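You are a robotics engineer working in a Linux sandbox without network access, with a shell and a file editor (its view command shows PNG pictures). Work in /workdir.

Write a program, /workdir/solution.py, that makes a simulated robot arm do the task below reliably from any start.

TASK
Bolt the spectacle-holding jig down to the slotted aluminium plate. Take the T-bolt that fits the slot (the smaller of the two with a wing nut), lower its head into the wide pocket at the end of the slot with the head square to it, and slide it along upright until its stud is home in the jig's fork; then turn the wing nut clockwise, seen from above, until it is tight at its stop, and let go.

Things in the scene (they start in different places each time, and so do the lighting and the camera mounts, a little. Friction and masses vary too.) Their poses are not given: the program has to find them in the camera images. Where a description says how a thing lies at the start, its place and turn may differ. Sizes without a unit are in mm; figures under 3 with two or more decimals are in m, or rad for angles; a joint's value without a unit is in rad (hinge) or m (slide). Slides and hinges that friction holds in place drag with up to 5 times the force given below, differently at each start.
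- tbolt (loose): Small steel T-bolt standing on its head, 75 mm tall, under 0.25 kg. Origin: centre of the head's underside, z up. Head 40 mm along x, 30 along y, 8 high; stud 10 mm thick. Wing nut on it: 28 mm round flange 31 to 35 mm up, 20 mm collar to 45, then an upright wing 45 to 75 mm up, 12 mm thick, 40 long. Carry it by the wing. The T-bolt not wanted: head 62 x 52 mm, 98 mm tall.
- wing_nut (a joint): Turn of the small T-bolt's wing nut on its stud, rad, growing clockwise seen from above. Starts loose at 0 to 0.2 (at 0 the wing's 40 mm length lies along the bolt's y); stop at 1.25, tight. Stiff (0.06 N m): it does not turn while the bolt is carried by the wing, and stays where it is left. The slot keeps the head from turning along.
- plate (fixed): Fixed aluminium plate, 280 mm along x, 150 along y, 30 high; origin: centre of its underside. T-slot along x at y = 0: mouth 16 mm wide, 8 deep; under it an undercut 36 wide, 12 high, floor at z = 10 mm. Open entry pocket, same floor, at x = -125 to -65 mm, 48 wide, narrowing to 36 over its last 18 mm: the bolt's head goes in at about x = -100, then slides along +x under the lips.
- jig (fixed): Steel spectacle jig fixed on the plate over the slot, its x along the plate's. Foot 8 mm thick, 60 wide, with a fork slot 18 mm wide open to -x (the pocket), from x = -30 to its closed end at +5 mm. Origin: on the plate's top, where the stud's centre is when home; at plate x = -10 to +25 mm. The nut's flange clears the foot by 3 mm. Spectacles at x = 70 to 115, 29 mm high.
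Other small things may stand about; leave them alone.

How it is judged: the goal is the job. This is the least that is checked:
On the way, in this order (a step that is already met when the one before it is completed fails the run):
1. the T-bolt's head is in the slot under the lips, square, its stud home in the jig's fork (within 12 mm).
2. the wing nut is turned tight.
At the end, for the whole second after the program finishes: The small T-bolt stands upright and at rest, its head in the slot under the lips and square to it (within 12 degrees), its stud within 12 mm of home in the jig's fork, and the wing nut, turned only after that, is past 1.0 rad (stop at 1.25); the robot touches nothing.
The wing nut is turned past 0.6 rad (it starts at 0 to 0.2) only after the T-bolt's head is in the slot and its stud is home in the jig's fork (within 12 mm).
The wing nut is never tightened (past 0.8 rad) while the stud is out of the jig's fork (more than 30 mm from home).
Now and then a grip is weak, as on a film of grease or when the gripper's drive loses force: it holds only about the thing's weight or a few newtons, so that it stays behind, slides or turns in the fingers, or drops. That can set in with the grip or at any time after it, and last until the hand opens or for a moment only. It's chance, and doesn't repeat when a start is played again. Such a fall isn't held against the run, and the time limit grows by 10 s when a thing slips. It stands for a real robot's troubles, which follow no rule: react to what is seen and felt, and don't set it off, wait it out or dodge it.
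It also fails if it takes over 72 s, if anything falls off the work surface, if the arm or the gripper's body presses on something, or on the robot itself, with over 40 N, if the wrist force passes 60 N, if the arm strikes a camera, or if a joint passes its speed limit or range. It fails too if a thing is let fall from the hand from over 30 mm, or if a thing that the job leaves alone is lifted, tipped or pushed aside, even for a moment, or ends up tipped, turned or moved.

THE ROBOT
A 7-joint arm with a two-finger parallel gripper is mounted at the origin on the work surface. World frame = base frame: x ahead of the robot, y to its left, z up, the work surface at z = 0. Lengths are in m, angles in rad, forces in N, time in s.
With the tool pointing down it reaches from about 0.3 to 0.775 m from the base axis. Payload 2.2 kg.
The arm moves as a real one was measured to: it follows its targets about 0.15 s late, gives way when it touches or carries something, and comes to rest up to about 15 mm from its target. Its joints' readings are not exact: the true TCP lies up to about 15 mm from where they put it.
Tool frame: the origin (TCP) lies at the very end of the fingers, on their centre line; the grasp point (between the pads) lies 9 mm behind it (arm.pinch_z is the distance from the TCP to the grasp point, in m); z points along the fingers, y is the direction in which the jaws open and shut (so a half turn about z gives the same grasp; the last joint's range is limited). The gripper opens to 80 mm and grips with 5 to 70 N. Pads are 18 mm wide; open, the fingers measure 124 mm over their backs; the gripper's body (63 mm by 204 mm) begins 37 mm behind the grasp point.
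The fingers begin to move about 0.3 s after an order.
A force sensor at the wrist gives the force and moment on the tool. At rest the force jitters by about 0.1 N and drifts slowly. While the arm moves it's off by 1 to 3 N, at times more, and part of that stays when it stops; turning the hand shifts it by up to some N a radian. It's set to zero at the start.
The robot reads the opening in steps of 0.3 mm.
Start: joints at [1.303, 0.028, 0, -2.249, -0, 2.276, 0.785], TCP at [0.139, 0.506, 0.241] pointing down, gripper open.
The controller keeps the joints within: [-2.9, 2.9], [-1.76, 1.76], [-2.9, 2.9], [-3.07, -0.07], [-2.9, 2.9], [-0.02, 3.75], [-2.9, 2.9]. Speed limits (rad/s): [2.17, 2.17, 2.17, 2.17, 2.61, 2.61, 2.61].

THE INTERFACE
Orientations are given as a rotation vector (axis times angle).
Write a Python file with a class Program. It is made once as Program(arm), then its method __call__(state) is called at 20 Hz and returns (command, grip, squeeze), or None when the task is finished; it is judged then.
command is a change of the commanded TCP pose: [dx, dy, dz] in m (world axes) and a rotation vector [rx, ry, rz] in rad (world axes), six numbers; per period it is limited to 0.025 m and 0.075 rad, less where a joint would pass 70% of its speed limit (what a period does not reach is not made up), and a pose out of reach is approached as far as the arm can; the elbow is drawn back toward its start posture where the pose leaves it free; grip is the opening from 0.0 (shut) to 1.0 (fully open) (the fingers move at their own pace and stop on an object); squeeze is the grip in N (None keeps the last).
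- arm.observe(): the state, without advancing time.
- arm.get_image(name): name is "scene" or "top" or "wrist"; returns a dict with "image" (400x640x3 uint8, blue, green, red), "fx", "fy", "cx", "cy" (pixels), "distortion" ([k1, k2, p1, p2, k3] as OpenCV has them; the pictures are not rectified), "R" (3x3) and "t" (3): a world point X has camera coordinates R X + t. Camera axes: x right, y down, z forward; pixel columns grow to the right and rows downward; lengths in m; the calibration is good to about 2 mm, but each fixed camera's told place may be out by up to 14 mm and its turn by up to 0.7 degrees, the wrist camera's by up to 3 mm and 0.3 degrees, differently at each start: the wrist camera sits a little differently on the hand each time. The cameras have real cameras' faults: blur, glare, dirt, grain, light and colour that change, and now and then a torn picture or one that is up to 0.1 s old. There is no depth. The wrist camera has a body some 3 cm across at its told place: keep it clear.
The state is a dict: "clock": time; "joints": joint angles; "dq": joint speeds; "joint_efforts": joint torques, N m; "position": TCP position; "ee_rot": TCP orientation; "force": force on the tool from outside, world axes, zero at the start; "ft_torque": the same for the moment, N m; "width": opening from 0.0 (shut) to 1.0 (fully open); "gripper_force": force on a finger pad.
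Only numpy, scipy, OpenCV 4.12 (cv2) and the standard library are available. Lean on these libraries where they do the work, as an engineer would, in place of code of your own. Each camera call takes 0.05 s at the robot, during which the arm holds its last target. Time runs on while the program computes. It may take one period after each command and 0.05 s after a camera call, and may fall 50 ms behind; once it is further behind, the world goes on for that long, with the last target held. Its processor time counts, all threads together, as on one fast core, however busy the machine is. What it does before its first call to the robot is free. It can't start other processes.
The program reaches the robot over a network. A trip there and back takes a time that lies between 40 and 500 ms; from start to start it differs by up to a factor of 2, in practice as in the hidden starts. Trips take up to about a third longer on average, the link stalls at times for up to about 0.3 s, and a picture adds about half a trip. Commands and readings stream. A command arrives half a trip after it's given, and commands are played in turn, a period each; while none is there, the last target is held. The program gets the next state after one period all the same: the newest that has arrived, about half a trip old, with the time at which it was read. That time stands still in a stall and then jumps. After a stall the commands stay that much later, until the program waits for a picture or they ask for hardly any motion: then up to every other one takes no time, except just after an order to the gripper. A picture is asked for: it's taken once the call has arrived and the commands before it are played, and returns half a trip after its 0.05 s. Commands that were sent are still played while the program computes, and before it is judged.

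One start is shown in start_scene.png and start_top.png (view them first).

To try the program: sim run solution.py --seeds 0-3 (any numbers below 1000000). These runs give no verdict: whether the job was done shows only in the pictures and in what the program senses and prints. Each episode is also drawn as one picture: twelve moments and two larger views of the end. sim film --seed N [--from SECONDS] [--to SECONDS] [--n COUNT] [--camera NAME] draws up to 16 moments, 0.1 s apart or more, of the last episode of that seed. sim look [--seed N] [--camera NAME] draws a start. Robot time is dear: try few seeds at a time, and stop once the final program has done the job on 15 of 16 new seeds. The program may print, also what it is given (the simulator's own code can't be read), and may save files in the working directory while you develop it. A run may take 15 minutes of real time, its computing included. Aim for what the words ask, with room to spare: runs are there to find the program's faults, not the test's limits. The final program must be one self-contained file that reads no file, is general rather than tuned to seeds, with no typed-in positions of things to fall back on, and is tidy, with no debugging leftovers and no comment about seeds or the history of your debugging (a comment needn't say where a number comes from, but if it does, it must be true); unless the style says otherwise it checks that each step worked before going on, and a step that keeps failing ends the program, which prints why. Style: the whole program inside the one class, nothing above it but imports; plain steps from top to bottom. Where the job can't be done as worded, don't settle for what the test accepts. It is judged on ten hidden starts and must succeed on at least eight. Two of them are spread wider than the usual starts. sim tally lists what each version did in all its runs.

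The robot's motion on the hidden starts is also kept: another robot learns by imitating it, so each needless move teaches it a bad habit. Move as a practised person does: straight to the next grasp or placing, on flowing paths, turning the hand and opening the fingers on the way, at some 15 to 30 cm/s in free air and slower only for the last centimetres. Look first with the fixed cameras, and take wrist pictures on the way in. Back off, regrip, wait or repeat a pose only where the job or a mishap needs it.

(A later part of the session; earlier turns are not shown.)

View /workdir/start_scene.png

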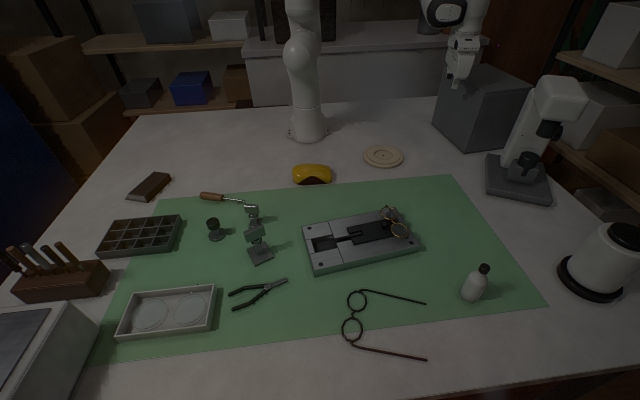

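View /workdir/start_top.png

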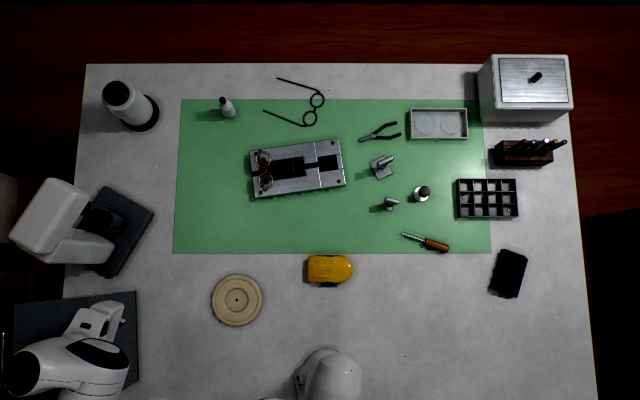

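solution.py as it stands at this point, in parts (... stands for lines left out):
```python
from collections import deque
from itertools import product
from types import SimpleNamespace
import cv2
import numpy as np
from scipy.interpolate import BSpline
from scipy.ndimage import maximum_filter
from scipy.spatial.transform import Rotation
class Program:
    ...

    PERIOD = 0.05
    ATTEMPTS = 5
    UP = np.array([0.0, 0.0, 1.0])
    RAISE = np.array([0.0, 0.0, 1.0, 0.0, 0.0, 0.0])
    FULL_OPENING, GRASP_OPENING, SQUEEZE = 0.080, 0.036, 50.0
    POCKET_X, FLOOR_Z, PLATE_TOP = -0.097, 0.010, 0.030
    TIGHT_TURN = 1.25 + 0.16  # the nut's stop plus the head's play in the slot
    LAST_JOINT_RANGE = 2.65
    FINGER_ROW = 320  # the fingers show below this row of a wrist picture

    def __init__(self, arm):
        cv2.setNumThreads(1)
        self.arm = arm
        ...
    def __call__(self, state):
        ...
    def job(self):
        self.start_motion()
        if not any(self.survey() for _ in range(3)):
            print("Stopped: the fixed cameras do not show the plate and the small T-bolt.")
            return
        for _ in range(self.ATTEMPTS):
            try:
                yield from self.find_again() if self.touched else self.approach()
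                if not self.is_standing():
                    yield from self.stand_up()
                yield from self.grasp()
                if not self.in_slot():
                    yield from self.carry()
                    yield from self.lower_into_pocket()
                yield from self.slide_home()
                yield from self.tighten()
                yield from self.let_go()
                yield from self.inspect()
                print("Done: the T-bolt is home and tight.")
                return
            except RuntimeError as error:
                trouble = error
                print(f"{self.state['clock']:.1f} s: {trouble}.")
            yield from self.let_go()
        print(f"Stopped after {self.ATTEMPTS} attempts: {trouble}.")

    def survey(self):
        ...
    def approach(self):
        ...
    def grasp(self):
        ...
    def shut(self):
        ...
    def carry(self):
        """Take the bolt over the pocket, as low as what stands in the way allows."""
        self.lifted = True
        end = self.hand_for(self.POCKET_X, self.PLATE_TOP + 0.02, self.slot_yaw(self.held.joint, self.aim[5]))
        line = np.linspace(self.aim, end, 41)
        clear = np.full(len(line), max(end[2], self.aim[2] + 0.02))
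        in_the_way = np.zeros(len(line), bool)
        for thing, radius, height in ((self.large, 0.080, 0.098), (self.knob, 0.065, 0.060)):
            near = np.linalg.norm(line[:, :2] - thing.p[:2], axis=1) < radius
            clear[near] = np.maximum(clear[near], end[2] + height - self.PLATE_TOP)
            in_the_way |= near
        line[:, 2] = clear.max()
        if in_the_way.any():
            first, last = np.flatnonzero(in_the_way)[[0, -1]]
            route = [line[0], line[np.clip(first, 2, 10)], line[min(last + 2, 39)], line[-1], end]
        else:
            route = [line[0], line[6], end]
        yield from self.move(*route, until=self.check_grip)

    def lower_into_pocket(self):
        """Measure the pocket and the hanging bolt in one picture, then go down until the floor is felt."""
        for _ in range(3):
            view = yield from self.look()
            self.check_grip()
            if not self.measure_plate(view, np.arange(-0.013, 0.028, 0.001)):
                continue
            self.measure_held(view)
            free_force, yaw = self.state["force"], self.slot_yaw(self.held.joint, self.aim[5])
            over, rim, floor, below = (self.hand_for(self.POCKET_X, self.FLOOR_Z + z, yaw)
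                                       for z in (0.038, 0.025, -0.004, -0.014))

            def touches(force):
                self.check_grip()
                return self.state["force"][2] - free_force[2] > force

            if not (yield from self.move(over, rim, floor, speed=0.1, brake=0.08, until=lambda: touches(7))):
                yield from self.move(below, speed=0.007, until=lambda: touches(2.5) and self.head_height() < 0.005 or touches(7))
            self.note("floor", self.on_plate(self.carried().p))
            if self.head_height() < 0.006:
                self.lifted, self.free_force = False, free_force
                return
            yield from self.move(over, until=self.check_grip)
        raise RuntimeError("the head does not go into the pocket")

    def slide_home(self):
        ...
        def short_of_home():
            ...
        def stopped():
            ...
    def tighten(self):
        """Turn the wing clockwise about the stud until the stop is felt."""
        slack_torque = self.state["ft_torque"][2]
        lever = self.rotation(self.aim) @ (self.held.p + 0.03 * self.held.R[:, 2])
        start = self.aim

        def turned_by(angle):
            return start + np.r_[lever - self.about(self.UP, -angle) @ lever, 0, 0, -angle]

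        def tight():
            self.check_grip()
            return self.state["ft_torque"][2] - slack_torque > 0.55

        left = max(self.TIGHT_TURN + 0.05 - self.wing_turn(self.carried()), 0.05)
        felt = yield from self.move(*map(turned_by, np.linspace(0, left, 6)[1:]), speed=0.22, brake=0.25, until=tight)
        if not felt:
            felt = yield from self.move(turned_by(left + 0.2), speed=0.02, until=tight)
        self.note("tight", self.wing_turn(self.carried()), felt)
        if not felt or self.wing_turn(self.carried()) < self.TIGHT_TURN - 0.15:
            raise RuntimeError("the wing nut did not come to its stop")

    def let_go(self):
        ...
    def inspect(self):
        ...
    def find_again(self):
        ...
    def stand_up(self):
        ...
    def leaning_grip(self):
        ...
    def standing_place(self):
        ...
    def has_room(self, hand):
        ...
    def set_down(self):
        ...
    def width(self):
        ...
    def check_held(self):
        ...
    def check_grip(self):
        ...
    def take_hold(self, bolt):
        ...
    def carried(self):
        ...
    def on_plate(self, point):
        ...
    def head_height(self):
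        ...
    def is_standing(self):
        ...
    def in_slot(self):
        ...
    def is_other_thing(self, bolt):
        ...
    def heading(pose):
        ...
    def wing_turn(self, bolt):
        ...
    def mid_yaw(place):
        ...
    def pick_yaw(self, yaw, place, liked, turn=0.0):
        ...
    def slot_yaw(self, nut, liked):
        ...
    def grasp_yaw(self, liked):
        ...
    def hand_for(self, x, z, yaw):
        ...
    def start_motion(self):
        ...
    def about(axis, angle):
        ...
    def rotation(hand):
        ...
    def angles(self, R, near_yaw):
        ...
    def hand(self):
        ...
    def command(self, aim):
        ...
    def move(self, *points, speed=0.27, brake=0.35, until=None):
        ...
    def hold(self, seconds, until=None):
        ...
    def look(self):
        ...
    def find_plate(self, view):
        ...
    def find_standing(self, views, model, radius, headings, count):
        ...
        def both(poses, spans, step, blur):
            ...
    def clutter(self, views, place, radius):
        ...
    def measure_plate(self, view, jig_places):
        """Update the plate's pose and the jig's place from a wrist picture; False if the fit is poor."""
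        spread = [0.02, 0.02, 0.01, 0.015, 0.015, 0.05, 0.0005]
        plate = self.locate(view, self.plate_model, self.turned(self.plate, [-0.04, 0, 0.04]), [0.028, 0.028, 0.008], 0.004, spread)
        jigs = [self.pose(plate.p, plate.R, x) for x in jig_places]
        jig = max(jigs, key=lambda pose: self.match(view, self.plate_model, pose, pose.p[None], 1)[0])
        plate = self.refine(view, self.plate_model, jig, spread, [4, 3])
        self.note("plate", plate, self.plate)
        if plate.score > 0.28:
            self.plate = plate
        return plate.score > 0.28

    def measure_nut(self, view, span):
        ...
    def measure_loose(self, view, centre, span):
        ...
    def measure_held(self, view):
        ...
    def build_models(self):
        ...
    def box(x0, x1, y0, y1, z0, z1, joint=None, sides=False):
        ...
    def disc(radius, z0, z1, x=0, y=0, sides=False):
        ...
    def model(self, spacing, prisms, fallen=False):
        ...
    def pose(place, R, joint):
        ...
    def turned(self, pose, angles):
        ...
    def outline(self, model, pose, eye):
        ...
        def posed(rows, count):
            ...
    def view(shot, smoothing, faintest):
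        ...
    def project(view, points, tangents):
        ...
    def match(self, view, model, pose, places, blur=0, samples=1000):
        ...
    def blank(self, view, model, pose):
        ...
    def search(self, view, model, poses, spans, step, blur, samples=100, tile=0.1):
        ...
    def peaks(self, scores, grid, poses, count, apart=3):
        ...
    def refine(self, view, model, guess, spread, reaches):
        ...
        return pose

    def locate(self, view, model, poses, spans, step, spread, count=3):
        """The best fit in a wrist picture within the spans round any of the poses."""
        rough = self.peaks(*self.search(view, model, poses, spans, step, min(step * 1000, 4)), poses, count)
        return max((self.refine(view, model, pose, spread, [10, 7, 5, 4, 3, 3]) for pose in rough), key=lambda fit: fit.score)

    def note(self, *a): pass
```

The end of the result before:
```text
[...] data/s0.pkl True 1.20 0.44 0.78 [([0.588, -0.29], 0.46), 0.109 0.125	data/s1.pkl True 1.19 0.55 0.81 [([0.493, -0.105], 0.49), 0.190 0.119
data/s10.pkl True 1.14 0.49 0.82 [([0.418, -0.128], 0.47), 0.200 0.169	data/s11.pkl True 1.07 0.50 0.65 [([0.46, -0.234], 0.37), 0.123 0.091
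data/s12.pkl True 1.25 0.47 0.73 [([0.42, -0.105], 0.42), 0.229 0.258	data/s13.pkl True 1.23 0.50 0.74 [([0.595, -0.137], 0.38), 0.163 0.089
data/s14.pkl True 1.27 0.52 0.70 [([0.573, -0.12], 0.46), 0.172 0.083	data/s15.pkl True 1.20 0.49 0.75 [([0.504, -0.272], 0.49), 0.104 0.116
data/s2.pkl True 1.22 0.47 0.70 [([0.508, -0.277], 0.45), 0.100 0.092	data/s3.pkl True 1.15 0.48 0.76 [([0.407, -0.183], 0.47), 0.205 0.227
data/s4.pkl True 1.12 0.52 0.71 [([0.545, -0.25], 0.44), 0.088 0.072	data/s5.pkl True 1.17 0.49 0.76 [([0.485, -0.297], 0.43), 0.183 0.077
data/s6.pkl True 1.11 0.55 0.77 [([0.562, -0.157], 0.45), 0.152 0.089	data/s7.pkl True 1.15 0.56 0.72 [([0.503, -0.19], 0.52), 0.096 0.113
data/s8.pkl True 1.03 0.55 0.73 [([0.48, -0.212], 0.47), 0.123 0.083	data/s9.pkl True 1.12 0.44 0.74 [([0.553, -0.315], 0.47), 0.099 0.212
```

```bash
cd /workdir; python3 - <<'E'
import re
s=open('solution.py').read()
def rep(a,b):
    global s
    assert a in s,a
    s=s.replace(a,b)
rep("jig, spread, [4, 3])","jig, spread, [6, 5, 4, 3])")
rep("if self.head_height() < 0.006:","if self.head_height() < 0.008:")
rep('''            return self.state["ft_torque"][2] - slack_torque > 0.55
''','''            return self.state["ft_torque"][2] - slack_torque > (0.55 if near_stop() else 1.2)
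''')
rep('''        def tight():''','''        def near_stop():
            return self.wing_turn(self.bolt) > self.TIGHT_TURN - 0.15

        def tight():''')
rep("if not felt or self.wing_turn(self.carried()) < self.TIGHT_TURN - 0.15:","if not (felt and near_stop()):")
rep('''        for thing, radius, height in ((self.large, 0.080, 0.098), (self.knob, 0.065, 0.060)):
            near = np.linalg.norm(line[:, :2] - thing.p[:2], axis=1) < radius
''','''        spectacles = self.plate.p + (self.plate.joint + 0.09) * self.plate.R[:, 0]
        obstacles = [(self.large.p, 0.080, self.LARGE_HEIGHT), (self.knob.p, 0.065, self.KNOB_HEIGHT),
                     (spectacles, 0.11, self.SPECTACLES_HEIGHT)]
        for place, radius, height in obstacles:
            near = np.linalg.norm(line[:, :2] - place[:2], axis=1) < radius
''')
rep("                yield from self.find_again() if self.touched else self.approach()\n","""                if self.touched:
                    yield from self.find_again()
                else:
                    yield from self.approach()
""")
rep("    TIGHT_TURN =","    LARGE_HEIGHT, KNOB_HEIGHT, SPECTACLES_HEIGHT = 0.098, 0.060, 0.059\n    TIGHT_TURN =")
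open('noted.py','w').write(s)
s=re.sub(r"\n +self\.note\(.*","",s).replace("\n    def note(self, *a): pass\n","")
open('solution.py','w').write(s)
E
cat -n solution.py | sed -n 1,420p
```

```bash
cd /workdir; sleep 1; cat -n solution.py | sed -n '421,$p' | cut -c1-170 | head -330; awk 'length>120{print NR": "length}' solution.py | tr '\n' ' '
```

```text
     1	from collections import deque
     2	from itertools import product
     3	from types import SimpleNamespace
     4	
     5	import cv2
     6	import numpy as np
     7	from scipy.interpolate import BSpline
     8	from scipy.ndimage import maximum_filter
     9	from scipy.spatial.transform import Rotation
    10	
    11	
    12	class Program:
    13	    """Bolts the jig down: pick the small T-bolt, seat it in the pocket, slide it home, tighten it.
    14	
    15	    Things are found by fitting edge models to the pictures. A thing's pose has a place p, a
    16	    rotation matrix R and a joint (the wing nut's turn, or the jig's place along the plate).
    17	    A hand pose is the array [x, y, z, lean about x, lean about y, yaw].
    18	    Each step is a generator of commands, and raises RuntimeError when its check fails.
    19	    """
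    20	
    21	    PERIOD = 0.05
    22	    ATTEMPTS = 5
    23	    UP = np.array([0.0, 0.0, 1.0])
    24	    RAISE = np.array([0.0, 0.0, 1.0, 0.0, 0.0, 0.0])
    25	    FULL_OPENING, GRASP_OPENING, SQUEEZE = 0.080, 0.036, 50.0
    26	    POCKET_X, FLOOR_Z, PLATE_TOP = -0.097, 0.010, 0.030
    27	    LARGE_HEIGHT, KNOB_HEIGHT, SPECTACLES_HEIGHT = 0.098, 0.060, 0.059
    28	    TIGHT_TURN = 1.25 + 0.16  # the nut's stop plus the head's play in the slot
    29	    LAST_JOINT_RANGE = 2.65
    30	    FINGER_ROW = 320  # the fingers show below this row of a wrist picture
    31	
    32	    def __init__(self, arm):
    33	        cv2.setNumThreads(1)
    34	        self.arm = arm
    35	        self.build_models()
    36	        self.opening = self.FULL_OPENING
    37	        self.held = None  # the bolt's pose in the hand's frame, while it is gripped
    38	        self.touched = self.lifted = False
    39	        self.free_force = None  # wrist force with the bolt hanging free, while the hand yields to contact
    40	        self.steps = self.job()
    41	
    42	    def __call__(self, state):
    43	        self.state = state
    44	        command = next(self.steps, None)
    45	        return None if command is None else (command, self.opening / self.FULL_OPENING, self.SQUEEZE)
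    46	
    47	    # ------------------------------------------------------------------ the job
    48	
    49	    def job(self):
    50	        self.start_motion()
    51	        if not any(self.survey() for _ in range(3)):
    52	            print("Stopped: the fixed cameras do not show the plate and the small T-bolt.")
    53	            return
    54	        for _ in range(self.ATTEMPTS):
    55	            try:
    56	                if self.touched:
    57	                    yield from self.find_again()
    58	                else:
    59	                    yield from self.approach()
    60	                if not self.is_standing():
    61	                    yield from self.stand_up()
    62	                yield from self.grasp()
    63	                if not self.in_slot():
    64	                    yield from self.carry()
    65	                    yield from self.lower_into_pocket()
    66	                yield from self.slide_home()
    67	                yield from self.tighten()
    68	                yield from self.let_go()
    69	                yield from self.inspect()
    70	                print("Done: the T-bolt is home and tight.")
    71	                return
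    72	            except RuntimeError as error:
    73	                trouble = error
    74	                print(f"{self.state['clock']:.1f} s: {trouble}.")
    75	            yield from self.let_go()
    76	        print(f"Stopped after {self.ATTEMPTS} attempts: {trouble}.")
    77	
    78	    def survey(self):
    79	        """Find the plate and the three bolts with the fixed cameras; False if they are not seen."""
    80	        views = [self.view(self.arm.get_image(name), 0.6, 0.03) for name in ("top", "scene")]
    81	        fits = [self.find_plate(view) for view in views]
    82	        best = max(fits, key=lambda fit: fit.score)
    83	        agreeing = [(view, fit) for view, fit in zip(views, fits)
    84	                    if np.linalg.norm(fit.p - best.p) < 0.06 and fit.R[:, 0] @ best.R[:, 0] > 0.99]
    85	        self.plate = self.pose(np.mean([fit.p for _, fit in agreeing], 0), best.R, best.joint)
    86	        for view, fit in agreeing:  # the plate brings the two cameras into line with each other
    87	            turn = fit.R @ self.plate.R.T
    88	            shift = fit.p - turn @ self.plate.p
    89	            view.P = view.P @ np.block([[turn, shift[:, None]], [np.zeros(3), 1]])
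    90	            view.eye = turn.T @ (view.eye - shift)
    91	        self.large = self.find_standing(views, self.large_model, 0.040, 8, 4)[0]
    92	        self.knob = self.find_standing(views, self.knob_model, 0.025, 1, 3)[0]
    93	        self.candidates = [bolt for bolt in self.find_standing(views, self.bolt_model, 0.025, 8, 8)
    94	                           if not self.is_other_thing(bolt)]
    95	        return best.score > 0.35 and any(bolt.score > 0.2 for bolt in self.candidates)
    96	
    97	    def approach(self):
    98	        """Go over the likeliest bolt, and measure it with the wrist camera."""
    99	        if not self.candidates:
   100	            raise RuntimeError("the small T-bolt is nowhere to be seen")
   101	        self.bolt = rough = self.candidates.pop(0)
   102	        self.opening = self.GRASP_OPENING
   103	        over = np.r_[rough.p[:2], 0.13, 0, 0, self.grasp_yaw(self.slot_yaw(rough.joint, 0.0))]
   104	        halfway = (self.aim + over) / 2
   105	        halfway[2] = self.aim[2] + 0.02
   106	        yield from self.move(halfway, over)
   107	        fits = []
   108	        for turns in (np.linspace(-0.3, 0.3, 5), np.arange(0, np.pi, 0.15)):
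   109	            fits.append(self.locate((yield from self.look()), self.bolt_model, self.turned(rough, turns),
   110	                                    [0.044, 0.044, 0.012], 0.004, [0.02, 0.02, 0.01, 0.01, 0.01, 0.3, 0.1]))
   111	            if fits[-1].score > 0.55:
   112	                break
   113	        seen = max(fits, key=lambda fit: fit.score)
   114	        if seen.score < 0.35:
   115	            raise RuntimeError("the wrist camera does not confirm the bolt")
   116	        for thing in (self.plate, self.large, self.knob):  # from the fixed cameras' frame into the arm's
   117	            thing.p += seen.p - rough.p
   118	        self.bolt = seen
   119	
   120	    def grasp(self):
   121	        """Come straight down on the wing and grip it; higher up if the large bolt is under the hand."""
   122	        yaw = self.grasp_yaw(self.aim[5])
   123	        aside = np.abs((self.large.p - self.bolt.p) @ self.about(self.UP, yaw))
   124	        crowded = aside[0] < 0.075 and aside[1] < 0.145 and self.on_plate(self.bolt.p)[2] < 0.007
   125	        grip = np.r_[self.bolt.p + self.bolt.R[:, 2] * (0.061 if crowded else 0.055), 0, 0, yaw]
   126	        above = grip + self.RAISE * max(0.05, 0.75 * (self.aim[2] - grip[2]))
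   127	        self.opening = self.GRASP_OPENING
   128	        yield from self.move(above, grip + self.RAISE * 0.035, grip, speed=0.18, brake=0.2)
   129	        if not (yield from self.hold(2.5, lambda: np.all(np.abs(self.hand() - grip)[:3] < [0.0045, 0.0045, 0.01]))):
   130	            raise RuntimeError("the hand did not get down over the wing")
   131	        bare_force = self.state["force"]
   132	        yield from self.shut()
   133	        self.take_hold(self.bolt)
   134	        self.check_grip()
   135	        if self.in_slot():
   136	            self.free_force = bare_force - 3 * self.UP
   137	
   138	    def shut(self):
   139	        """Shut the fingers; if they bear only weakly, open them a little and shut them again."""
   140	        self.touched = True
   141	        for _ in range(3):
   142	            self.opening = 0.0
   143	            if (yield from self.hold(2.0, lambda: self.state["gripper_force"] > self.SQUEEZE / 2)) or self.width() < 0.009:
   144	                return
   145	            self.opening = self.width() + 0.012
   146	            yield from self.hold(1.5, lambda: self.width() > self.opening - 0.006)
   147	        raise RuntimeError("the fingers do not grip")
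   148	
   149	    def carry(self):
   150	        """Take the bolt over the pocket, as low as what stands in the way allows."""
   151	        self.lifted = True
   152	        end = self.hand_for(self.POCKET_X, self.PLATE_TOP + 0.02, self.slot_yaw(self.held.joint, self.aim[5]))
   153	        line = np.linspace(self.aim, end, 41)
   154	        clear = np.full(len(line), max(end[2], self.aim[2] + 0.02))
   155	        in_the_way = np.zeros(len(line), bool)
   156	        spectacles = self.plate.p + (self.plate.joint + 0.09) * self.plate.R[:, 0]
   157	        obstacles = [(self.large.p, 0.080, self.LARGE_HEIGHT), (self.knob.p, 0.065, self.KNOB_HEIGHT),
   158	                     (spectacles, 0.11, self.SPECTACLES_HEIGHT)]
   159	        for place, radius, height in obstacles:
   160	            near = np.linalg.norm(line[:, :2] - place[:2], axis=1) < radius
   161	            clear[near] = np.maximum(clear[near], end[2] + height - self.PLATE_TOP)
   162	            in_the_way |= near
   163	        line[:, 2] = clear.max()
   164	        if in_the_way.any():
   165	            first, last = np.flatnonzero(in_the_way)[[0, -1]]
   166	            route = [line[0], line[np.clip(first, 2, 10)], line[min(last + 2, 39)], line[-1], end]
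   167	        else:
   168	            route = [line[0], line[6], end]
   169	        yield from self.move(*route, until=self.check_grip)
   170	
   171	    def lower_into_pocket(self):
   172	        """Measure the pocket and the hanging bolt in one picture, then go down until the floor is felt."""
   173	        for _ in range(3):
   174	            view = yield from self.look()
   175	            self.check_grip()
   176	            if not self.measure_plate(view, np.arange(-0.013, 0.028, 0.001)):
   177	                continue
   178	            self.measure_held(view)
   179	            free_force, yaw = self.state["force"], self.slot_yaw(self.held.joint, self.aim[5])
   180	            over, rim, floor, below = (self.hand_for(self.POCKET_X, self.FLOOR_Z + z, yaw)
   181	                                       for z in (0.038, 0.025, -0.004, -0.014))
   182	
   183	            def touches(force):
   184	                self.check_grip()
   185	                return self.state["force"][2] - free_force[2] > force
   186	
   187	            if not (yield from self.move(over, rim, floor, speed=0.1, brake=0.08, until=lambda: touches(7))):
   188	                yield from self.move(below, speed=0.007, until=lambda: touches(2.5) and self.head_height() < 0.005 or touches(7))
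   189	            if self.head_height() < 0.008:
   190	                self.lifted, self.free_force = False, free_force
   191	                return
   192	            yield from self.move(over, until=self.check_grip)
   193	        raise RuntimeError("the head does not go into the pocket")
   194	
   195	    def slide_home(self):
   196	        """Slide the bolt along the floor, yielding to the slot, until its stud meets the end of the fork."""
   197	        along = np.r_[self.plate.R[:, 0], 0, 0, 0]
   198	
   199	        def short_of_home():
   200	            return self.plate.joint - self.on_plate(self.bolt.p)[0]
   201	
   202	        def stopped():
   203	            self.check_grip()
   204	            push = (self.free_force - self.state["force"]) @ along[:3]
   205	            return push > (5 if short_of_home() < 0.003 else 16)
   206	
   207	        for attempt in range(3):
   208	            route = [self.aim]
   209	            if self.on_plate(self.bolt.p)[0] < -0.08:
   210	                route[0] = self.hand_for(-0.09, self.FLOOR_Z, self.slot_yaw(self.held.joint, self.aim[5]))
   211	                route[0][2] = self.aim[2]
   212	            home = self.hand_for(self.plate.joint + 0.005, self.FLOOR_Z, route[0][5])
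   213	            route.append(route[0] + along * ((home - route[0]) @ along))
   214	            felt = yield from self.move(*route, speed=0.055, brake=0.08, until=stopped)
   215	            if not felt:
   216	                felt = yield from self.move(self.aim + along * (0.04 - self.plate.joint), speed=0.01, until=stopped)
   217	            if not felt:
   218	                break
   219	            stop = self.on_plate(self.bolt.p)[0]
   220	            if attempt > 0 and stop > -0.012:  # this far along, only the fork's end can stop the stud
   221	                self.plate.joint = min(self.plate.joint, stop)
   222	            if short_of_home() < 0.008:
   223	                return
   224	            eased = self.hand_for(stop - 0.005, self.FLOOR_Z, self.aim[5])
   225	            yield from self.move(self.aim + along * ((eased - self.aim) @ along))
   226	            yield from self.hold(0.8, self.check_grip)
   227	        raise RuntimeError("the stud did not come home in the fork")
   228	
   229	    def tighten(self):
   230	        """Turn the wing clockwise about the stud until the stop is felt."""
   231	        slack_torque = self.state["ft_torque"][2]
   232	        lever = self.rotation(self.aim) @ (self.held.p + 0.03 * self.held.R[:, 2])
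   233	        start = self.aim
   234	
   235	        def turned_by(angle):
   236	            return start + np.r_[lever - self.about(self.UP, -angle) @ lever, 0, 0, -angle]
   237	
   238	        def near_stop():
   239	            return self.wing_turn(self.bolt) > self.TIGHT_TURN - 0.15
   240	
   241	        def tight():
   242	            self.check_grip()
   243	            return self.state["ft_torque"][2] - slack_torque > (0.55 if near_stop() else 1.2)
   244	
   245	        left = max(self.TIGHT_TURN + 0.05 - self.wing_turn(self.carried()), 0.05)
   246	        felt = yield from self.move(*map(turned_by, np.linspace(0, left, 6)[1:]), speed=0.22, brake=0.25, until=tight)
   247	        if not felt:
   248	            felt = yield from self.move(turned_by(left + 0.2), speed=0.02, until=tight)
   249	        if not (felt and near_stop()):
   250	            raise RuntimeError("the wing nut did not come to its stop")
   251	
   252	    def let_go(self):
   253	        """Open the fingers, with the bolt resting on something, and draw back clear of the wing."""
   254	        if self.held is not None and self.width() > 0.009:
   255	            if self.lifted:
   256	                yield from self.set_down()
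   257	            self.opening = self.GRASP_OPENING if self.width() < 0.016 else 0.06
   258	            yield from self.hold(2.0, lambda: self.width() > self.opening - 0.018 and self.state["gripper_force"] < 1)
   259	            self.bolt = self.carried()
   260	        self.opening = max(self.opening, self.GRASP_OPENING)
   261	        self.held = self.free_force = None
   262	        self.lifted = False
   263	        if self.aim[2] < self.plate.p[2] + 0.12:
   264	            back = np.r_[-self.rotation(self.aim)[:, 2], 0, 0, 0]
   265	            clear = self.aim + back * 0.03
   266	            yield from self.move(clear, clear + self.RAISE * max(self.plate.p[2] + 0.135 - clear[2], 0.01))
   267	
   268	    def inspect(self):
   269	        """Check in a wrist picture that the bolt was left home and tight."""
   270	        self.measure_nut((yield from self.look()), 0.016)
   271	        if self.wing_turn(self.bolt) < self.TIGHT_TURN - 0.2 or self.plate.joint - self.on_plate(self.bolt.p)[0] > 0.009:
   272	            raise RuntimeError("the bolt was not left home and tight")
   273	
   274	    # ------------------------------------------------------------------ after a mishap
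   275	
   276	    def find_again(self):
   277	        """Look for the bolt with the wrist camera, round where it was last felt."""
   278	        if self.in_slot() and self.measure_nut((yield from self.look()), 0.04):
   279	            return
   280	        lost = self.bolt.p + 0.04 * self.bolt.R[:, 2]
   281	        for height in (0.21, 0.29):
   282	            yaw = self.pick_yaw(self.aim[5], lost, self.aim[5])
   283	            over = np.r_[lost[:2] + 0.03 * np.array([np.cos(yaw), np.sin(yaw)]), self.plate.p[2] + height, 0, 0, yaw]
   284	            yield from self.move(np.r_[self.aim[:2], over[2], self.aim[3:]], over)
   285	            if self.measure_loose((yield from self.look()), lost, 0.5 * height):
   286	                return
   287	        raise RuntimeError("the bolt is not to be seen where it was lost")
   288	
   289	    def stand_up(self):
   290	        """Take the fallen bolt by its wing with the hand leaning, and stand it on the plate beside the slot."""
   291	        grip = self.leaning_grip()
   292	        back = np.r_[-self.rotation(grip)[:, 2], 0, 0, 0]
   293	        ready = grip + 0.06 * back
   294	        yield from self.move(np.r_[ready[:2], self.aim[2], ready[3:]], ready + 0.04 * self.RAISE, ready)
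   295	        yield from self.hold(0.4)
   296	        seen = self.locate((yield from self.look()), self.fallen_model, [self.bolt], [0.012] * 3, 0.003,
   297	                           [0.005, 0.005, 0.005, 0.05, 0.05, 0.05, 0.02])
   298	        if seen.score > 0.35:
   299	            grip[:3] += seen.p - self.bolt.p + 0.062 * (seen.R - self.bolt.R)[:, 2]
   300	            self.bolt = seen
   301	        free_force = self.state["force"]
   302	        if (yield from self.move(grip + 0.04 * back, grip, speed=0.04, brake=0.05,
   303	                                 until=lambda: np.linalg.norm(self.state["force"] - free_force) > 12)):
   304	            raise RuntimeError("the hand met something on its way to the fallen bolt")
   305	        yield from self.hold(2.0, lambda: np.abs(self.hand() - grip)[:3].max() < 0.002)
   306	        yield from self.shut()
   307	        self.take_hold(self.bolt)
   308	        self.check_held()
   309	        stand = self.standing_place()
   310	        self.lifted = True
   311	        high = self.plate.p[2] + 0.19
   312	        yield from self.move(np.r_[grip[:2], high, grip[3:]], np.r_[stand[:2], high, stand[3:]],
   313	                             stand + 0.06 * self.RAISE, stand + 0.015 * self.RAISE, speed=0.2, brake=0.2, until=self.check_held)
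   314	        yield from self.let_go()
   315	        yield from self.find_again()
   316	        if not self.is_standing():
   317	            raise RuntimeError("the bolt did not stay standing")
   318	
   319	    def leaning_grip(self):
   320	        """A grip across the fallen wing's more level side, leaning as far toward its tip as there is room for."""
   321	        axis, wing = self.bolt.R[:, 2], self.bolt.R @ self.about(self.UP, -self.bolt.joint)
   322	        flat = abs(wing[2, 0]) > abs(wing[2, 1])
   323	        jaws = wing[:, int(flat)]
   324	        steepest = self.UP - jaws * jaws[2]
   325	        steepest /= np.linalg.norm(steepest)
   326	        jaws = jaws * np.sign(np.cross(steepest, axis) @ jaws)
   327	        pads = self.bolt.p + 0.062 * axis + 0.005 * flat * self.UP
   328	        self.opening = 0.068 if flat else self.GRASP_OPENING + 0.006
   329	        leans = np.minimum([0.65, 0.5, 0.35, 0.15, 0], np.arccos(steepest @ axis))
   330	        rolls = [0] if flat else [0, 0.2, -0.2, 0.35, -0.35]
   331	        options = product(leans, rolls, [0, 0.2, -0.2, 0.4, -0.4], [1, -1])
   332	        for lean, roll, twist, side in sorted(options, key=lambda o: abs(o[1]) + abs(o[2]) - 2 * o[0]):
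   333	            forward = -self.about(jaws, lean) @ steepest
   334	            R = np.c_[np.cross(side * jaws, forward), side * jaws, forward]
   335	            R = self.about(steepest, twist) @ self.about(np.cross(jaws, steepest), roll) @ R
   336	            grip = np.r_[pads + self.arm.pinch_z * R[:, 2], self.angles(R, self.mid_yaw(pads))]
   337	            if self.has_room(grip):
   338	                return grip
   339	        raise RuntimeError("there is no room to take the fallen bolt")
   340	
   341	    def standing_place(self):
   342	        """The hand pose, least turned from this one, that stands the held bolt on the plate's top."""
   343	        options = []
   344	        for side in (-1, 1):
   345	            place = self.plate.p + self.plate.R @ [-0.065, 0.048 * side, self.PLATE_TOP]
   346	            for turn in np.arange(0, 2 * np.pi, 0.3):
   347	                hand = np.r_[0, 0, 0, self.angles(self.about(self.UP, turn) @ self.held.R.T, self.mid_yaw(place))]
   348	                hand[3:5] /= max(np.linalg.norm(hand[3:5]) / 1.1, 1)  # a small tilt is left to the bolt's weight
   349	                hand[:3] = place - self.rotation(hand) @ self.held.p
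   350	                if self.has_room(hand):
   351	                    options.append(hand)
   352	        if not options:
   353	            raise RuntimeError("there is no room to stand the bolt up")
   354	        return min(options, key=lambda hand: np.linalg.norm((hand - self.aim) * [3, 3, 0, 1, 1, 1]))
   355	
   356	    def has_room(self, hand):
   357	        """Whether the arm can take this pose with its gripper, wrist and camera clear of the plate and the other bolts."""
   358	        R = self.rotation(hand)
   359	        wrist = hand[:3] - 0.21 * R[:, 2]
   360	        if not 0.33 < np.linalg.norm(wrist[:2]) < 0.77 or abs(self.mid_yaw(wrist) - hand[5]) > 2.5:
   361	            return False
   362	        blocks = [([-32, -102, -110], [32, 102, -46]), ([-50, -50, -260], [50, 50, -110]), ([69, -35, -107], [99, -5, -77])]
   363	        grids = [np.stack(np.meshgrid(*np.linspace(low, high, 9).T), -1).reshape(-1, 3) for low, high in blocks]
   364	        points = hand[:3] + np.vstack(grids) @ R.T / 1e3
   365	        x, y, z = self.on_plate(points).T
   366	        tops = [((np.abs(x) < 0.15) & (np.abs(y) < 0.085)) * np.where(x > 0.05, 0.06, 0.038 - 0.008 * (x < -0.05)),
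   367	                (np.linalg.norm((points - self.large.p)[:, :2], axis=1) < 0.045) * 0.098,
   368	                (np.linalg.norm((points - self.knob.p)[:, :2], axis=1) < 0.033) * 0.06]
   369	        return np.all(z > np.max(tops, 0) + 0.005)
   370	
   371	    def set_down(self):
   372	        """Lower the held bolt until it rests on something."""
   373	        yield from self.hold(0.5)
   374	        free_force = self.state["force"]
   375	        yield from self.move(self.aim - self.RAISE * (self.carried().p[2] - self.plate.p[2] + 0.01), speed=0.012,
   376	                             until=lambda: self.state["force"][2] - free_force[2] > 3.5)
   377	
   378	    # ------------------------------------------------------------------ the bolt, the hand and the plate
   379	
   380	    def width(self):
   381	        return self.state["width"] * self.FULL_OPENING
   382	
   383	    def check_held(self):
   384	        """Follow the held bolt; fail if it has left the fingers."""
   385	        if self.width() < 0.009:
   386	            raise RuntimeError("the bolt is not between the fingers")
   387	        self.bolt = self.carried()
   388	
   389	    def check_grip(self):
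   390	        self.check_held()
   391	        if self.width() > 0.016:
   392	            raise RuntimeError("the fingers are not shut on the wing")
   393	
   394	    def take_hold(self, bolt):
   395	        """Note how the bolt sits in the hand; the jaws have drawn the wing square to themselves."""
   396	        hand = self.hand()
   397	        R = self.rotation(hand)
   398	        p, held = R.T @ (bolt.p - hand[:3]), R.T @ bolt.R
   399	        across = max((held @ self.about(self.UP, -bolt.joint)).T, key=lambda side: abs(side[1]))
   400	        square = Rotation.align_vectors([[0, np.sign(across[1]), 0]], [across])[0].as_matrix()
   401	        self.held = self.pose(p, square @ held, bolt.joint)
   402	
   403	    def carried(self):
   404	        hand = self.hand()
   405	        R = self.rotation(hand)
   406	        return self.pose(hand[:3] + R @ self.held.p, R @ self.held.R, self.held.joint)
   407	
   408	    def on_plate(self, point):
   409	        return (point - self.plate.p) @ self.plate.R
   410	
   411	    def head_height(self):
   412	        return self.on_plate(self.carried().p)[2] - self.FLOOR_Z
   413	
   414	    def is_standing(self):
   415	        return self.bolt.R[2, 2] > 0.97
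   416	
   417	    def in_slot(self):
   418	        x, y, z = self.on_plate(self.bolt.p)
   419	        square = x > -0.075 or abs(self.wing_turn(self.bolt) - self.bolt.joint) < 0.3
   420	        return -0.115 < x < 0.04 and abs(y) < 0.012 and z < self.FLOOR_Z + 0.007 and square and self.is_standing()
```

```text
   421	
   422	    def is_other_thing(self, bolt):
   423	        on_plate = np.all(np.abs(self.on_plate(bolt.p)[:2]) < [0.145, 0.08])
   424	        return on_plate or any(np.linalg.norm(thing.p - bolt.p) < 0.04 and thing.score > bolt.score
   425	                               for thing in (self.large, self.knob))
   426	
   427	    @staticmethod
   428	    def heading(pose):
   429	        return np.arctan2(pose.R[1, 0], pose.R[0, 0])
   430	
   431	    def wing_turn(self, bolt):
   432	        """The wing's clockwise turn from lying square across the slot."""
   433	        return (self.heading(self.plate) - self.heading(bolt) + bolt.joint + 0.8) % np.pi - 0.8
   434	
   435	    @staticmethod
   436	    def mid_yaw(place):
   437	        """The hand's yaw over this place with the last joint in mid range."""
   438	        return np.arctan2(place[1], place[0]) + np.pi / 4
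   439	
   440	    def pick_yaw(self, yaw, place, liked, turn=0.0):
   441	        """Of the like grasps half a turn apart, the one nearest the liked yaw that leaves the last joint room to turn."""
   442	        options = yaw + np.pi * np.arange(-3, 4)
   443	        last_joint = self.mid_yaw(place) - options
   444	        excess = np.maximum(np.maximum(-last_joint, last_joint + turn) - self.LAST_JOINT_RANGE, 0)
   445	        return options[np.argmin(100 * excess + np.abs(options - liked))]
   446	
   447	    def slot_yaw(self, nut, liked):
   448	        """The hand's yaw with the head square to the slot."""
   449	        return self.pick_yaw(self.heading(self.plate) + np.pi / 2 - nut, self.plate.p, liked, self.TIGHT_TURN + 0.05 - nut)
   450	
   451	    def grasp_yaw(self, liked):
   452	        """The hand's yaw with the jaws square to the wing."""
   453	        turn = self.TIGHT_TURN + 0.05 - self.wing_turn(self.bolt) if self.in_slot() else 0.0
   454	        return self.pick_yaw(self.heading(self.bolt) + np.pi / 2 - self.bolt.joint, self.bolt.p, liked, turn)
   455	
   456	    def hand_for(self, x, z, yaw):
   457	        """The hand pose near this yaw that holds the bolt upright and square at (x, 0, z) of the plate."""
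   458	        angles = min((self.angles(self.plate.R @ self.about(self.UP, half) @ self.held.R.T, yaw) for half in (0, np.pi)),
   459	                     key=lambda a: abs(a[2] - yaw))
   460	        place = self.plate.p + self.plate.R @ [x, 0, z]
   461	        return np.r_[place - self.rotation(np.r_[0, 0, 0, angles]) @ self.held.p, angles]
   462	
   463	    # ------------------------------------------------------------------ motion
   464	
   465	    def start_motion(self):
   466	        self.aim = np.zeros(6)
   467	        self.aim = self.sent = self.hand()
   468	        self.bias, self.rising = np.zeros(6), 0.0
   469	        self.recent = deque([self.aim], 18)
   470	        self.clock = self.state["clock"]
   471	
   472	    @staticmethod
   473	    def about(axis, angle):
   474	        return Rotation.from_rotvec(axis * angle).as_matrix()
   475	
   476	    @staticmethod
   477	    def rotation(hand):
   478	        return (Rotation.from_rotvec([hand[3], hand[4], 0]) * Rotation.from_euler("xz", [np.pi, hand[5]])).as_matrix()
   479	
   480	    def angles(self, R, near_yaw):
   481	        lean = Rotation.align_vectors([R[:, 2]], [-self.UP])[0]
   482	        x = lean.inv().apply(R[:, 0])
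   483	        return np.r_[lean.as_rotvec()[:2], np.unwrap([near_yaw, np.arctan2(x[1], x[0])])[1]]
   484	
   485	    def hand(self):
   486	        R = Rotation.from_rotvec(self.state["ee_rot"]).as_matrix()
   487	        return np.r_[self.state["position"], self.angles(R, self.aim[5])]
   488	
   489	    def command(self, aim):
   490	        """One period's command. A bias cancels the arm's sag in free air, and yields to the load in contact."""
   491	        rise, self.aim = aim[2] - self.aim[2], aim
   492	        self.recent.append(aim)
   493	        elapsed, self.clock = min(self.state["clock"] - self.clock, 0.1), self.state["clock"]
   494	        if self.free_force is None:
   495	            hand = self.hand()  # readings are late, so only what lies outside the recent aims counts as sag
   496	            sag = hand - np.clip(hand, np.min(self.recent, 0), np.max(self.recent, 0))
   497	            sag *= np.ptp(self.recent, axis=0)[:3].max() < 0.13
   498	            self.rising = np.clip(self.rising + rise / 0.02, -1, 1)
   499	            limit = np.array([1, 1, 1, 4, 4, 4])
   500	            self.bias = np.clip(self.bias - elapsed * np.clip(sag, -0.008 * limit, 0.008 * limit), -0.02 * limit, 0.02 * limit)
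   501	        else:
   502	            load = self.state["force"] - self.free_force - 3.5 * self.UP
   503	            self.bias[:3] -= 0.6 * elapsed * self.on_plate(self.bolt.p)[1] * self.plate.R[:, 1]
   504	            self.bias[:3] += 0.0007 * elapsed * (load - np.clip(load, [-2.5, -2.5, -1.5], [2.5, 2.5, 1.5]))
   505	        target = aim + self.bias
   506	        target[:2] -= 0.0045 * self.rising * aim[:2] / np.linalg.norm(aim[:2])  # friction leaves a rising hand further out
   507	        turn = Rotation.from_matrix(self.rotation(target) @ self.rotation(self.sent).T).as_rotvec()
   508	        shift, self.sent = target[:3] - self.sent[:3], target
   509	        return np.r_[shift, turn]
   510	
   511	    def move(self, *points, speed=0.27, brake=0.35, until=None):
   512	        """Follow a smooth curve past the points to the last; True if `until` cut it short."""
   513	        points = np.array([self.aim, *points])
   514	        degree = min(2, len(points) - 1)
   515	        knots = np.r_[[0] * degree, np.linspace(0, 1, len(points) - degree + 1), [1] * degree]
   516	        path = BSpline(knots, points, degree)(np.linspace(0, 1, 200))
   517	        legs = np.diff(path, axis=0) * [1, 1, 1, 0.22, 0.22, 0.22]
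   518	        lengths = np.linalg.norm(legs, axis=1) + 1e-9
   519	        way = np.r_[0, np.cumsum(lengths)]
   520	        bend = np.linalg.norm(np.diff(legs / lengths[:, None], axis=0), axis=1) / lengths[1:]
   521	        squared = np.r_[speed ** 2, np.minimum(speed ** 2, 0.8 / (bend + 1e-9)), 0]
   522	        squared = np.minimum.accumulate((squared + 2 * brake * way)[::-1])[::-1] - 2 * brake * way
   523	        done = pace = 0.0
   524	        while done < way[-1]:
   525	            if until and until():
   526	                return True
   527	            pace = min(pace + 0.6 * self.PERIOD, np.sqrt(max(np.interp(done, way, squared), 1e-6)))
   528	            done += pace * self.PERIOD
   529	            yield self.command(np.array([np.interp(done, way, column) for column in path.T]))
   530	        return False
   531	
   532	    def hold(self, seconds, until=None):
   533	        """Keep the aim; True if `until` came about in time."""
   534	        for _ in range(round(seconds / self.PERIOD)):
   535	            if until and until():
   536	                return True
   537	            yield self.command(self.aim)
   538	        return False
   539	
   540	    def look(self):
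   541	        """A wrist picture, once the arm has caught up with its aim."""
   542	        yield from self.hold(0.2)
   543	        shot = self.arm.get_image("wrist")
   544	        self.state = self.arm.observe()
   545	        self.recent.extend([self.aim] * self.recent.maxlen)
   546	        view = self.view(shot, 1.2, 0.012)
   547	        if self.held is None:
   548	            view.levelled[0][self.FINGER_ROW:] = 0
   549	        return view
   550	
   551	    # ------------------------------------------------------------------ finding things
   552	
   553	    def find_plate(self, view):
   554	        """Search the arm's reach for the plate in a fixed camera's picture."""
   555	        turns = self.turned(self.pose([0.54, 0, 0], np.eye(3), 0.008), np.arange(0, 2 * np.pi, np.pi / 20))
   556	        scores, grid = self.search(view, self.plate_model, turns, [0.24, 0.39, 0], 0.015, 2.5, tile=1)
   557	        fits = []
   558	        for rough in self.peaks(scores, grid, turns, 3):
   559	            nudges = self.turned(rough, np.linspace(-0.08, 0.08, 5))
   560	            near = self.peaks(*self.search(view, self.plate_model, nudges, [0.02, 0.02, 0], 0.004, 1), nudges, 1)[0]
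   561	            fits.append(self.refine(view, self.plate_model, near, [0.02, 0.02, 1e-4, 1e-3, 1e-3, 0.2, 0.012], [4, 3, 2, 2]))
   562	        return max(fits, key=lambda fit: fit.score)
   563	
   564	    def find_standing(self, views, model, radius, headings, count):
   565	        """The likeliest poses, best first, of a bolt standing within reach, by both fixed cameras."""
   566	        def both(poses, spans, step, blur):
   567	            results = [self.search(view, model, poses, spans, step, blur, samples=50, tile=0.235) for view in views]
   568	            return sum(s + maximum_filter(s, (1, 3, 3, 1)) for s, _ in results), results[0][1]
   569	
   570	        turns = self.turned(self.pose([0.53, 0, 0], np.eye(3), 0.1), np.arange(headings) * np.pi / headings)
   571	        found = []
   572	        for rough in self.peaks(*both(turns, [0.23, 0.46, 0], 0.005, 0.8), turns, count, (2 * headings, 7, 7, 1)):
   573	            nudges = self.turned(rough, np.arange(2 * headings) * np.pi / (2 * headings))
   574	            near = self.peaks(*both(nudges, [0.01, 0.01, 0], 0.002, 0), nudges, 1)[0]
   575	            near.score = np.mean([self.refine(view, model, near, [0.004, 0.004, 1e-4, 1e-3, 1e-3, 0.2, 0.03], [2, 1.5]).score
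   576	                                  for view in views])
   577	            found.append(near)
   578	        return sorted(found, key=lambda pose: 0.5 * self.clutter(views, pose.p, radius) - pose.score)
   579	
   580	    def clutter(self, views, place, radius):
   581	        """How busy the pictures are on a ring round a place; a bolt stands free, a false match in a tray does not."""
   582	        angle = np.linspace(0, 2 * np.pi, 60)
   583	        ring = np.vstack([place + (radius + gap) * np.c_[np.cos(angle), np.sin(angle), 0 * angle] for gap in (0.007, 0.013, 0.019)])
   584	        pixels = [self.project(view, ring, ring)[0][None].astype(np.float32) for view in views]
   585	        return np.mean([np.linalg.norm(cv2.remap(view.levelled[0], at, None, cv2.INTER_LINEAR), axis=2)
   586	                        for view, at in zip(views, pixels)])
   587	
   588	    def measure_plate(self, view, jig_places):
   589	        """Update the plate's pose and the jig's place from a wrist picture; False if the fit is poor."""
   590	        spread = [0.02, 0.02, 0.01, 0.015, 0.015, 0.05, 0.0005]
   591	        plate = self.locate(view, self.plate_model, self.turned(self.plate, [-0.04, 0, 0.04]), [0.028, 0.028, 0.008], 0.004, spread)
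   592	        jigs = [self.pose(plate.p, plate.R, x) for x in jig_places]
   593	        jig = max(jigs, key=lambda pose: self.match(view, self.plate_model, pose, pose.p[None], 1)[0])
   594	        plate = self.refine(view, self.plate_model, jig, spread, [6, 5, 4, 3])
   595	        if plate.score > 0.28:
   596	            self.plate = plate
   597	        return plate.score > 0.28
   598	
   599	    def measure_nut(self, view, span):
   600	        """Update the pose of the bolt in the slot, where only its nut shows; False if the fit is poor."""
   601	        x = self.on_plate(self.bolt.p)[0]
   602	        self.measure_plate(view, [self.plate.joint])
   603	        upright = self.pose(self.plate.p + self.plate.R @ [x, 0, self.FLOOR_Z], self.plate.R, self.bolt.joint)
   604	        seen = self.locate(view, self.nut_model, self.turned(upright, np.arange(0, np.pi, 0.12)), [span, span, 0], 0.004,
   605	                           [0.005, 0.005, 0.001, 0.02, 0.02, 0.2, 1e-4])
   606	        good = seen.score > 0.42 and abs(self.on_plate(seen.p)[1]) < 0.012
   607	        if good:
   608	            self.bolt = seen
   609	        return good
   610	
   611	    def measure_loose(self, view, centre, span):
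   612	        """Update the pose of the bolt standing or lying round the centre, or leaning in the pocket; False if not seen."""
   613	        x, y, _ = np.eye(3)
   614	        table, pocket = self.plate.p[2], self.plate.p + self.POCKET_X * self.plate.R[:, 0]
   615	        resting = [(np.eye(3), 0.0), (self.about(x, 1.46), 0.015), (self.about(y, 1.76), 0.021)]
   616	        ways = [(R, table + height, centre, 0.04, span) for R, height in resting]
   617	        if np.linalg.norm((centre - pocket)[:2]) < span + 0.06:
   618	            self.measure_plate(view, [self.plate.joint])
   619	            ways += [(R, table + self.PLATE_TOP + height, centre, 0.04, span) for R, height in resting]
   620	            ways += [(self.about(axis, tilt), table + self.FLOOR_Z + 0.018 * np.sin(tilt), pocket, 0.0, 0.03)
   621	                     for axis, tilt in ((x, 0.0), (x, 0.45), (x, 0.93), (y, 0.4), (y, 0.8), (y, 1.15))]
   622	            self.blank(view, self.plate_model, self.plate)
   623	        for model, thing in ((self.large_model, self.large), (self.knob_model, self.knob)):
   624	            self.blank(view, model, self.locate(view, model, self.turned(thing, [-0.15, 0, 0.15]), [0.016, 0.016, 0], 0.004,
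   625	                                                [0.01, 0.01, 0.005, 0.01, 0.01, 0.2, 0.1], 1))
   626	        fits = []
   627	        for R, height, middle, reach, spans in ways:
   628	            turns = [self.about(self.UP, angle) @ R for angle in np.arange(0, 2 * np.pi, 0.17)]
   629	            poses = [self.pose(np.r_[middle[:2] - reach * turn[:2, 2], height], turn, self.bolt.joint) for turn in turns]
   630	            model = self.bolt_model if R[2, 2] > 0.9 else self.fallen_model
   631	            play = 0.15 if middle is pocket else 0.05
   632	            fits.append(self.locate(view, model, poses, [spans, spans, 0], 0.003, [0.01, 0.01, 0.003, play, play, 0.2, 0.02], 5))
   633	            head, wing = self.on_plate(fits[-1].p + np.outer([0, 0.06], fits[-1].R[:, 2]))
   634	            if np.all(np.abs(wing) < [0.14, 0.075, self.PLATE_TOP + 0.004]) or np.all(np.abs(head) < [0.14, 0.075, 0.007]):
   635	                fits[-1].score = 0  # it cannot be inside the plate
   636	            if fits[-1].score > 0.58:
   637	                break
   638	        seen = max(fits, key=lambda fit: fit.score)
   639	        if seen.score > 0.44:
   640	            self.bolt = seen
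   641	        return seen.score > 0.44
   642	
   643	    def measure_held(self, view):
   644	        """Update how the bolt sits in the hand from a wrist picture; it may have slid or swung between the pads."""
   645	        expected, hand = self.carried(), self.hand()
   646	        seen = self.locate(view, self.bolt_model, [expected], [0.004] * 3, 0.002, [0.003, 0.003, 0.002, 0.01, 0.01, 0.01, 0.03])
   647	        R = self.rotation(hand)
   648	        pads = hand[:3] - self.arm.pinch_z * R[:, 2]
   649	        swings = [self.pose(pads + swing @ (expected.p - pads) - 0.008 * self.UP, swing @ expected.R, expected.joint)
   650	                  for swing in (self.about(R[:, 1], angle) for angle in np.linspace(-0.5, 0.5, 11))]
   651	        slipped = self.locate(view, self.bolt_model, swings, [0.009, 0.009, 0.012], 0.003, [0.004, 0.004, 0.004, 0.03, 0.03, 0.01, 0.03])
   652	        self.take_hold(slipped if slipped.score > seen.score + 0.06 else seen)
   653	
   654	    # ------------------------------------------------------------------ edge models
   655	
   656	    def build_models(self):
   657	        box, disc = self.box, self.disc
   658	        wing = box(-5.4, 5.4, -19.4, 19.4, 45.6, 74.4, joint="turn", sides=True)  # undersize for its rounded edges
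   659	        nut = [disc(14, 31, 35), disc(10, 35, 45), wing]
   660	        self.nut_model = self.model(0.002, nut)
   661	        head, stud = box(-20, 20, -15, 15, 0, 8, sides=True), disc(5, 8, 31, sides=True)
   662	        self.bolt_model = self.model(0.002, [head, stud, *nut])
   663	        self.fallen_model = self.model(0.002, [head, stud, disc(14, 31, 35, sides=True), disc(10, 35, 45, sides=True), wing], True)
   664	        self.large_model = self.model(0.003, [box(-31, 31, -26, 26, 0, 8), disc(8, 8, 54, sides=True), disc(14, 54, 58),
   665	                                              box(-5.4, 5.4, -28, 28, 68, 97.4, joint="turn", sides=True)])
   666	        self.knob_model = self.model(0.004, [disc(25, 0, 8), disc(16, 41, 60, sides=True)])
   667	        plate = [box(-140, -125, -24, 24, 0, 30), box(5, 115, -30, 30, 30, 38, joint="slide")]
   668	        for side in (-1, 1):
   669	            plate += [box(-65, 140, 8 * side, 75 * side, 0, 30), box(-140, -65, 24 * side, 75 * side, 0, 30),
   670	                      box(-30, 5, 9 * side, 30 * side, 30, 38, joint="slide"),
   671	                      disc(6, 30, 30.2, -120, 63 * side), disc(6, 30, 30.2, 120, 63 * side)]
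   672	        self.plate_model = self.model(0.004, plate)
   673	        x, y = self.plate_model.edges[:, :2].T
   674	        self.plate_model.edges = self.plate_model.edges[~(np.isclose(x, 0.005) & (np.abs(y) > 0.009))]  # the foot is one piece
   675	
   676	    @staticmethod
   677	    def box(x0, x1, y0, y1, z0, z1, joint=None, sides=False):
   678	        """A prism from sizes in mm. Its top edges are matched, and with `sides` its whole silhouette."""
   679	        y0, y1 = sorted((y0, y1))
   680	        return np.array([[x0, y0], [x1, y0], [x1, y1], [x0, y1]]) / 1e3, z0 / 1e3, z1 / 1e3, sides, joint
   681	
   682	    @staticmethod
   683	    def disc(radius, z0, z1, x=0, y=0, sides=False):
   684	        angle = np.linspace(0, 2 * np.pi, 16, endpoint=False)
   685	        return (radius * np.c_[np.cos(angle), np.sin(angle)] + [x, y]) / 1e3, z0 / 1e3, z1 / 1e3, sides, None
   686	
   687	    def model(self, spacing, prisms, fallen=False):
   688	        """Edge samples (point, tangent, two face normals, flags) and faces (point, normal, flags) of convex prisms."""
   689	        edges, faces, first_face = [], [], []
   690	        for corners, z0, z1, sides, joint in prisms:
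   691	            moves = [joint == "turn", joint == "slide"]
   692	            low, high = (np.c_[corners, np.full(len(corners), z)] for z in (z0, z1))
   693	            out = np.cross(low - np.roll(low, 1, 0), self.UP)
   694	            out /= np.linalg.norm(out, axis=1, keepdims=True)
   695	            first_face.append(len(faces))
   696	            faces += [np.r_[p, n, moves] for p, n in [(low[0], -self.UP), (high[0], self.UP), *zip(low, out)]]
   697	            for i in range(len(corners)):
   698	                crease = fallen and len(corners) == 4
   699	                lines = [(high[i - 1], high[i], self.UP, out[i], crease or not fallen)]
   700	                if sides:
   701	                    lines += [(low[i - 1], low[i], -self.UP, out[i], crease),
   702	                              (low[i - 1], high[i - 1], out[i - 1], out[i], crease)]
   703	                for a, b, n1, n2, sharp in lines:
   704	                    length = np.linalg.norm(b - a)
   705	                    count = max(1, round(length / spacing))
   706	                    edges += [np.r_[a + (b - a) * (k + 0.5) / count, (b - a) / length, n1, n2, moves, sharp]
   707	                              for k in range(count)]
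   708	        return SimpleNamespace(edges=np.array(edges), faces=np.array(faces), first_face=first_face)
   709	
   710	    @staticmethod
   711	    def pose(place, R, joint):
   712	        return SimpleNamespace(p=np.array(place, float), R=R, joint=joint)
   713	
   714	    def turned(self, pose, angles):
   715	        return [self.pose(pose.p, self.about(self.UP, angle) @ pose.R, pose.joint) for angle in angles]
   716	
   717	    def outline(self, model, pose, eye):
   718	        """The edge samples seen from the eye, in world axes: offsets, tangents, motion per unit of the joint."""
   719	        turn = self.about(self.UP, pose.joint)
   720	
   721	        def posed(rows, count):
   722	            vectors = rows[:, :3 * count].reshape(-1, count, 3).copy()
   723	            turning, sliding = rows[:, 3 * count] > 0, rows[:, 3 * count + 1] > 0
   724	            vectors[turning] = vectors[turning] @ turn
   725	            vectors[sliding, 0, 0] += pose.joint
   726	            return *vectors.transpose(1, 0, 2), turning, sliding
   727	
   728	        point, tangent, n1, n2, turning, sliding = posed(model.edges, 4)
   729	        anchor, normal, _, _ = posed(model.faces, 2)
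   730	        ray = (eye - pose.p) @ pose.R - point
   731	        front1, front2 = (ray * n1).sum(1) > 0, (ray * n2).sum(1) > 0
   732	        seen = np.flatnonzero((front1 != front2) | (front1 & (model.edges[:, -1] > 0)))
   733	        rate = ray[seen] @ normal.T + 1e-12  # a sample is hidden if its ray to the eye runs through a prism
   734	        hit = ((anchor * normal).sum(1) - 2e-4 - point[seen] @ normal.T) / rate
   735	        enter = np.maximum.reduceat(np.where(rate < 0, hit, 0), model.first_face, axis=1)
   736	        leave = np.minimum.reduceat(np.where(rate > 0, hit, 1), model.first_face, axis=1)
   737	        seen = seen[~(enter < leave).any(1)]
   738	        motion = np.c_[point[:, 1] * turning + sliding, -point[:, 0] * turning, np.zeros(len(point))]
   739	        return point[seen] @ pose.R.T, tangent[seen] @ pose.R.T, motion[seen] @ pose.R.T
   740	
   741	    # ------------------------------------------------------------------ fitting models to pictures
   742	
   743	    @staticmethod
   744	    def view(shot, smoothing, faintest):
   745	        """A picture's edges in brightness and colour, as (cos, sin) of twice the normal's angle times the strength."""
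   746	        K = np.array([[shot["fx"], 0, shot["cx"]], [0, shot["fy"], shot["cy"]], [0, 0, 1]])
   747	        image = cv2.undistort(shot["image"], K, np.array(shot["distortion"], float)).astype(np.float32)
   748	        image = np.log(cv2.GaussianBlur(image, (0, 0), smoothing) + 20)
   749	        image = cv2.transform(image, np.array([[0.33, 0.33, 0.33], [-0.75, 1.5, -0.75]]))
   750	        gx, gy = cv2.Scharr(image, -1, 1, 0, scale=1 / 32), cv2.Scharr(image, -1, 0, 1, scale=1 / 32)
143: 123 188: 129 271: 121 313: 128 357: 123 362: 124 441: 122 449: 123 458: 121 500: 127 506: 123 561: 124 575: 125 583: 132 591: 132 604: 121 612: 122 624: 124 629: 121 632: 129 634: 123 646: 128 651: 137 663: 131 674: 127 759: 122 798: 125 820: 126 833: 126
```

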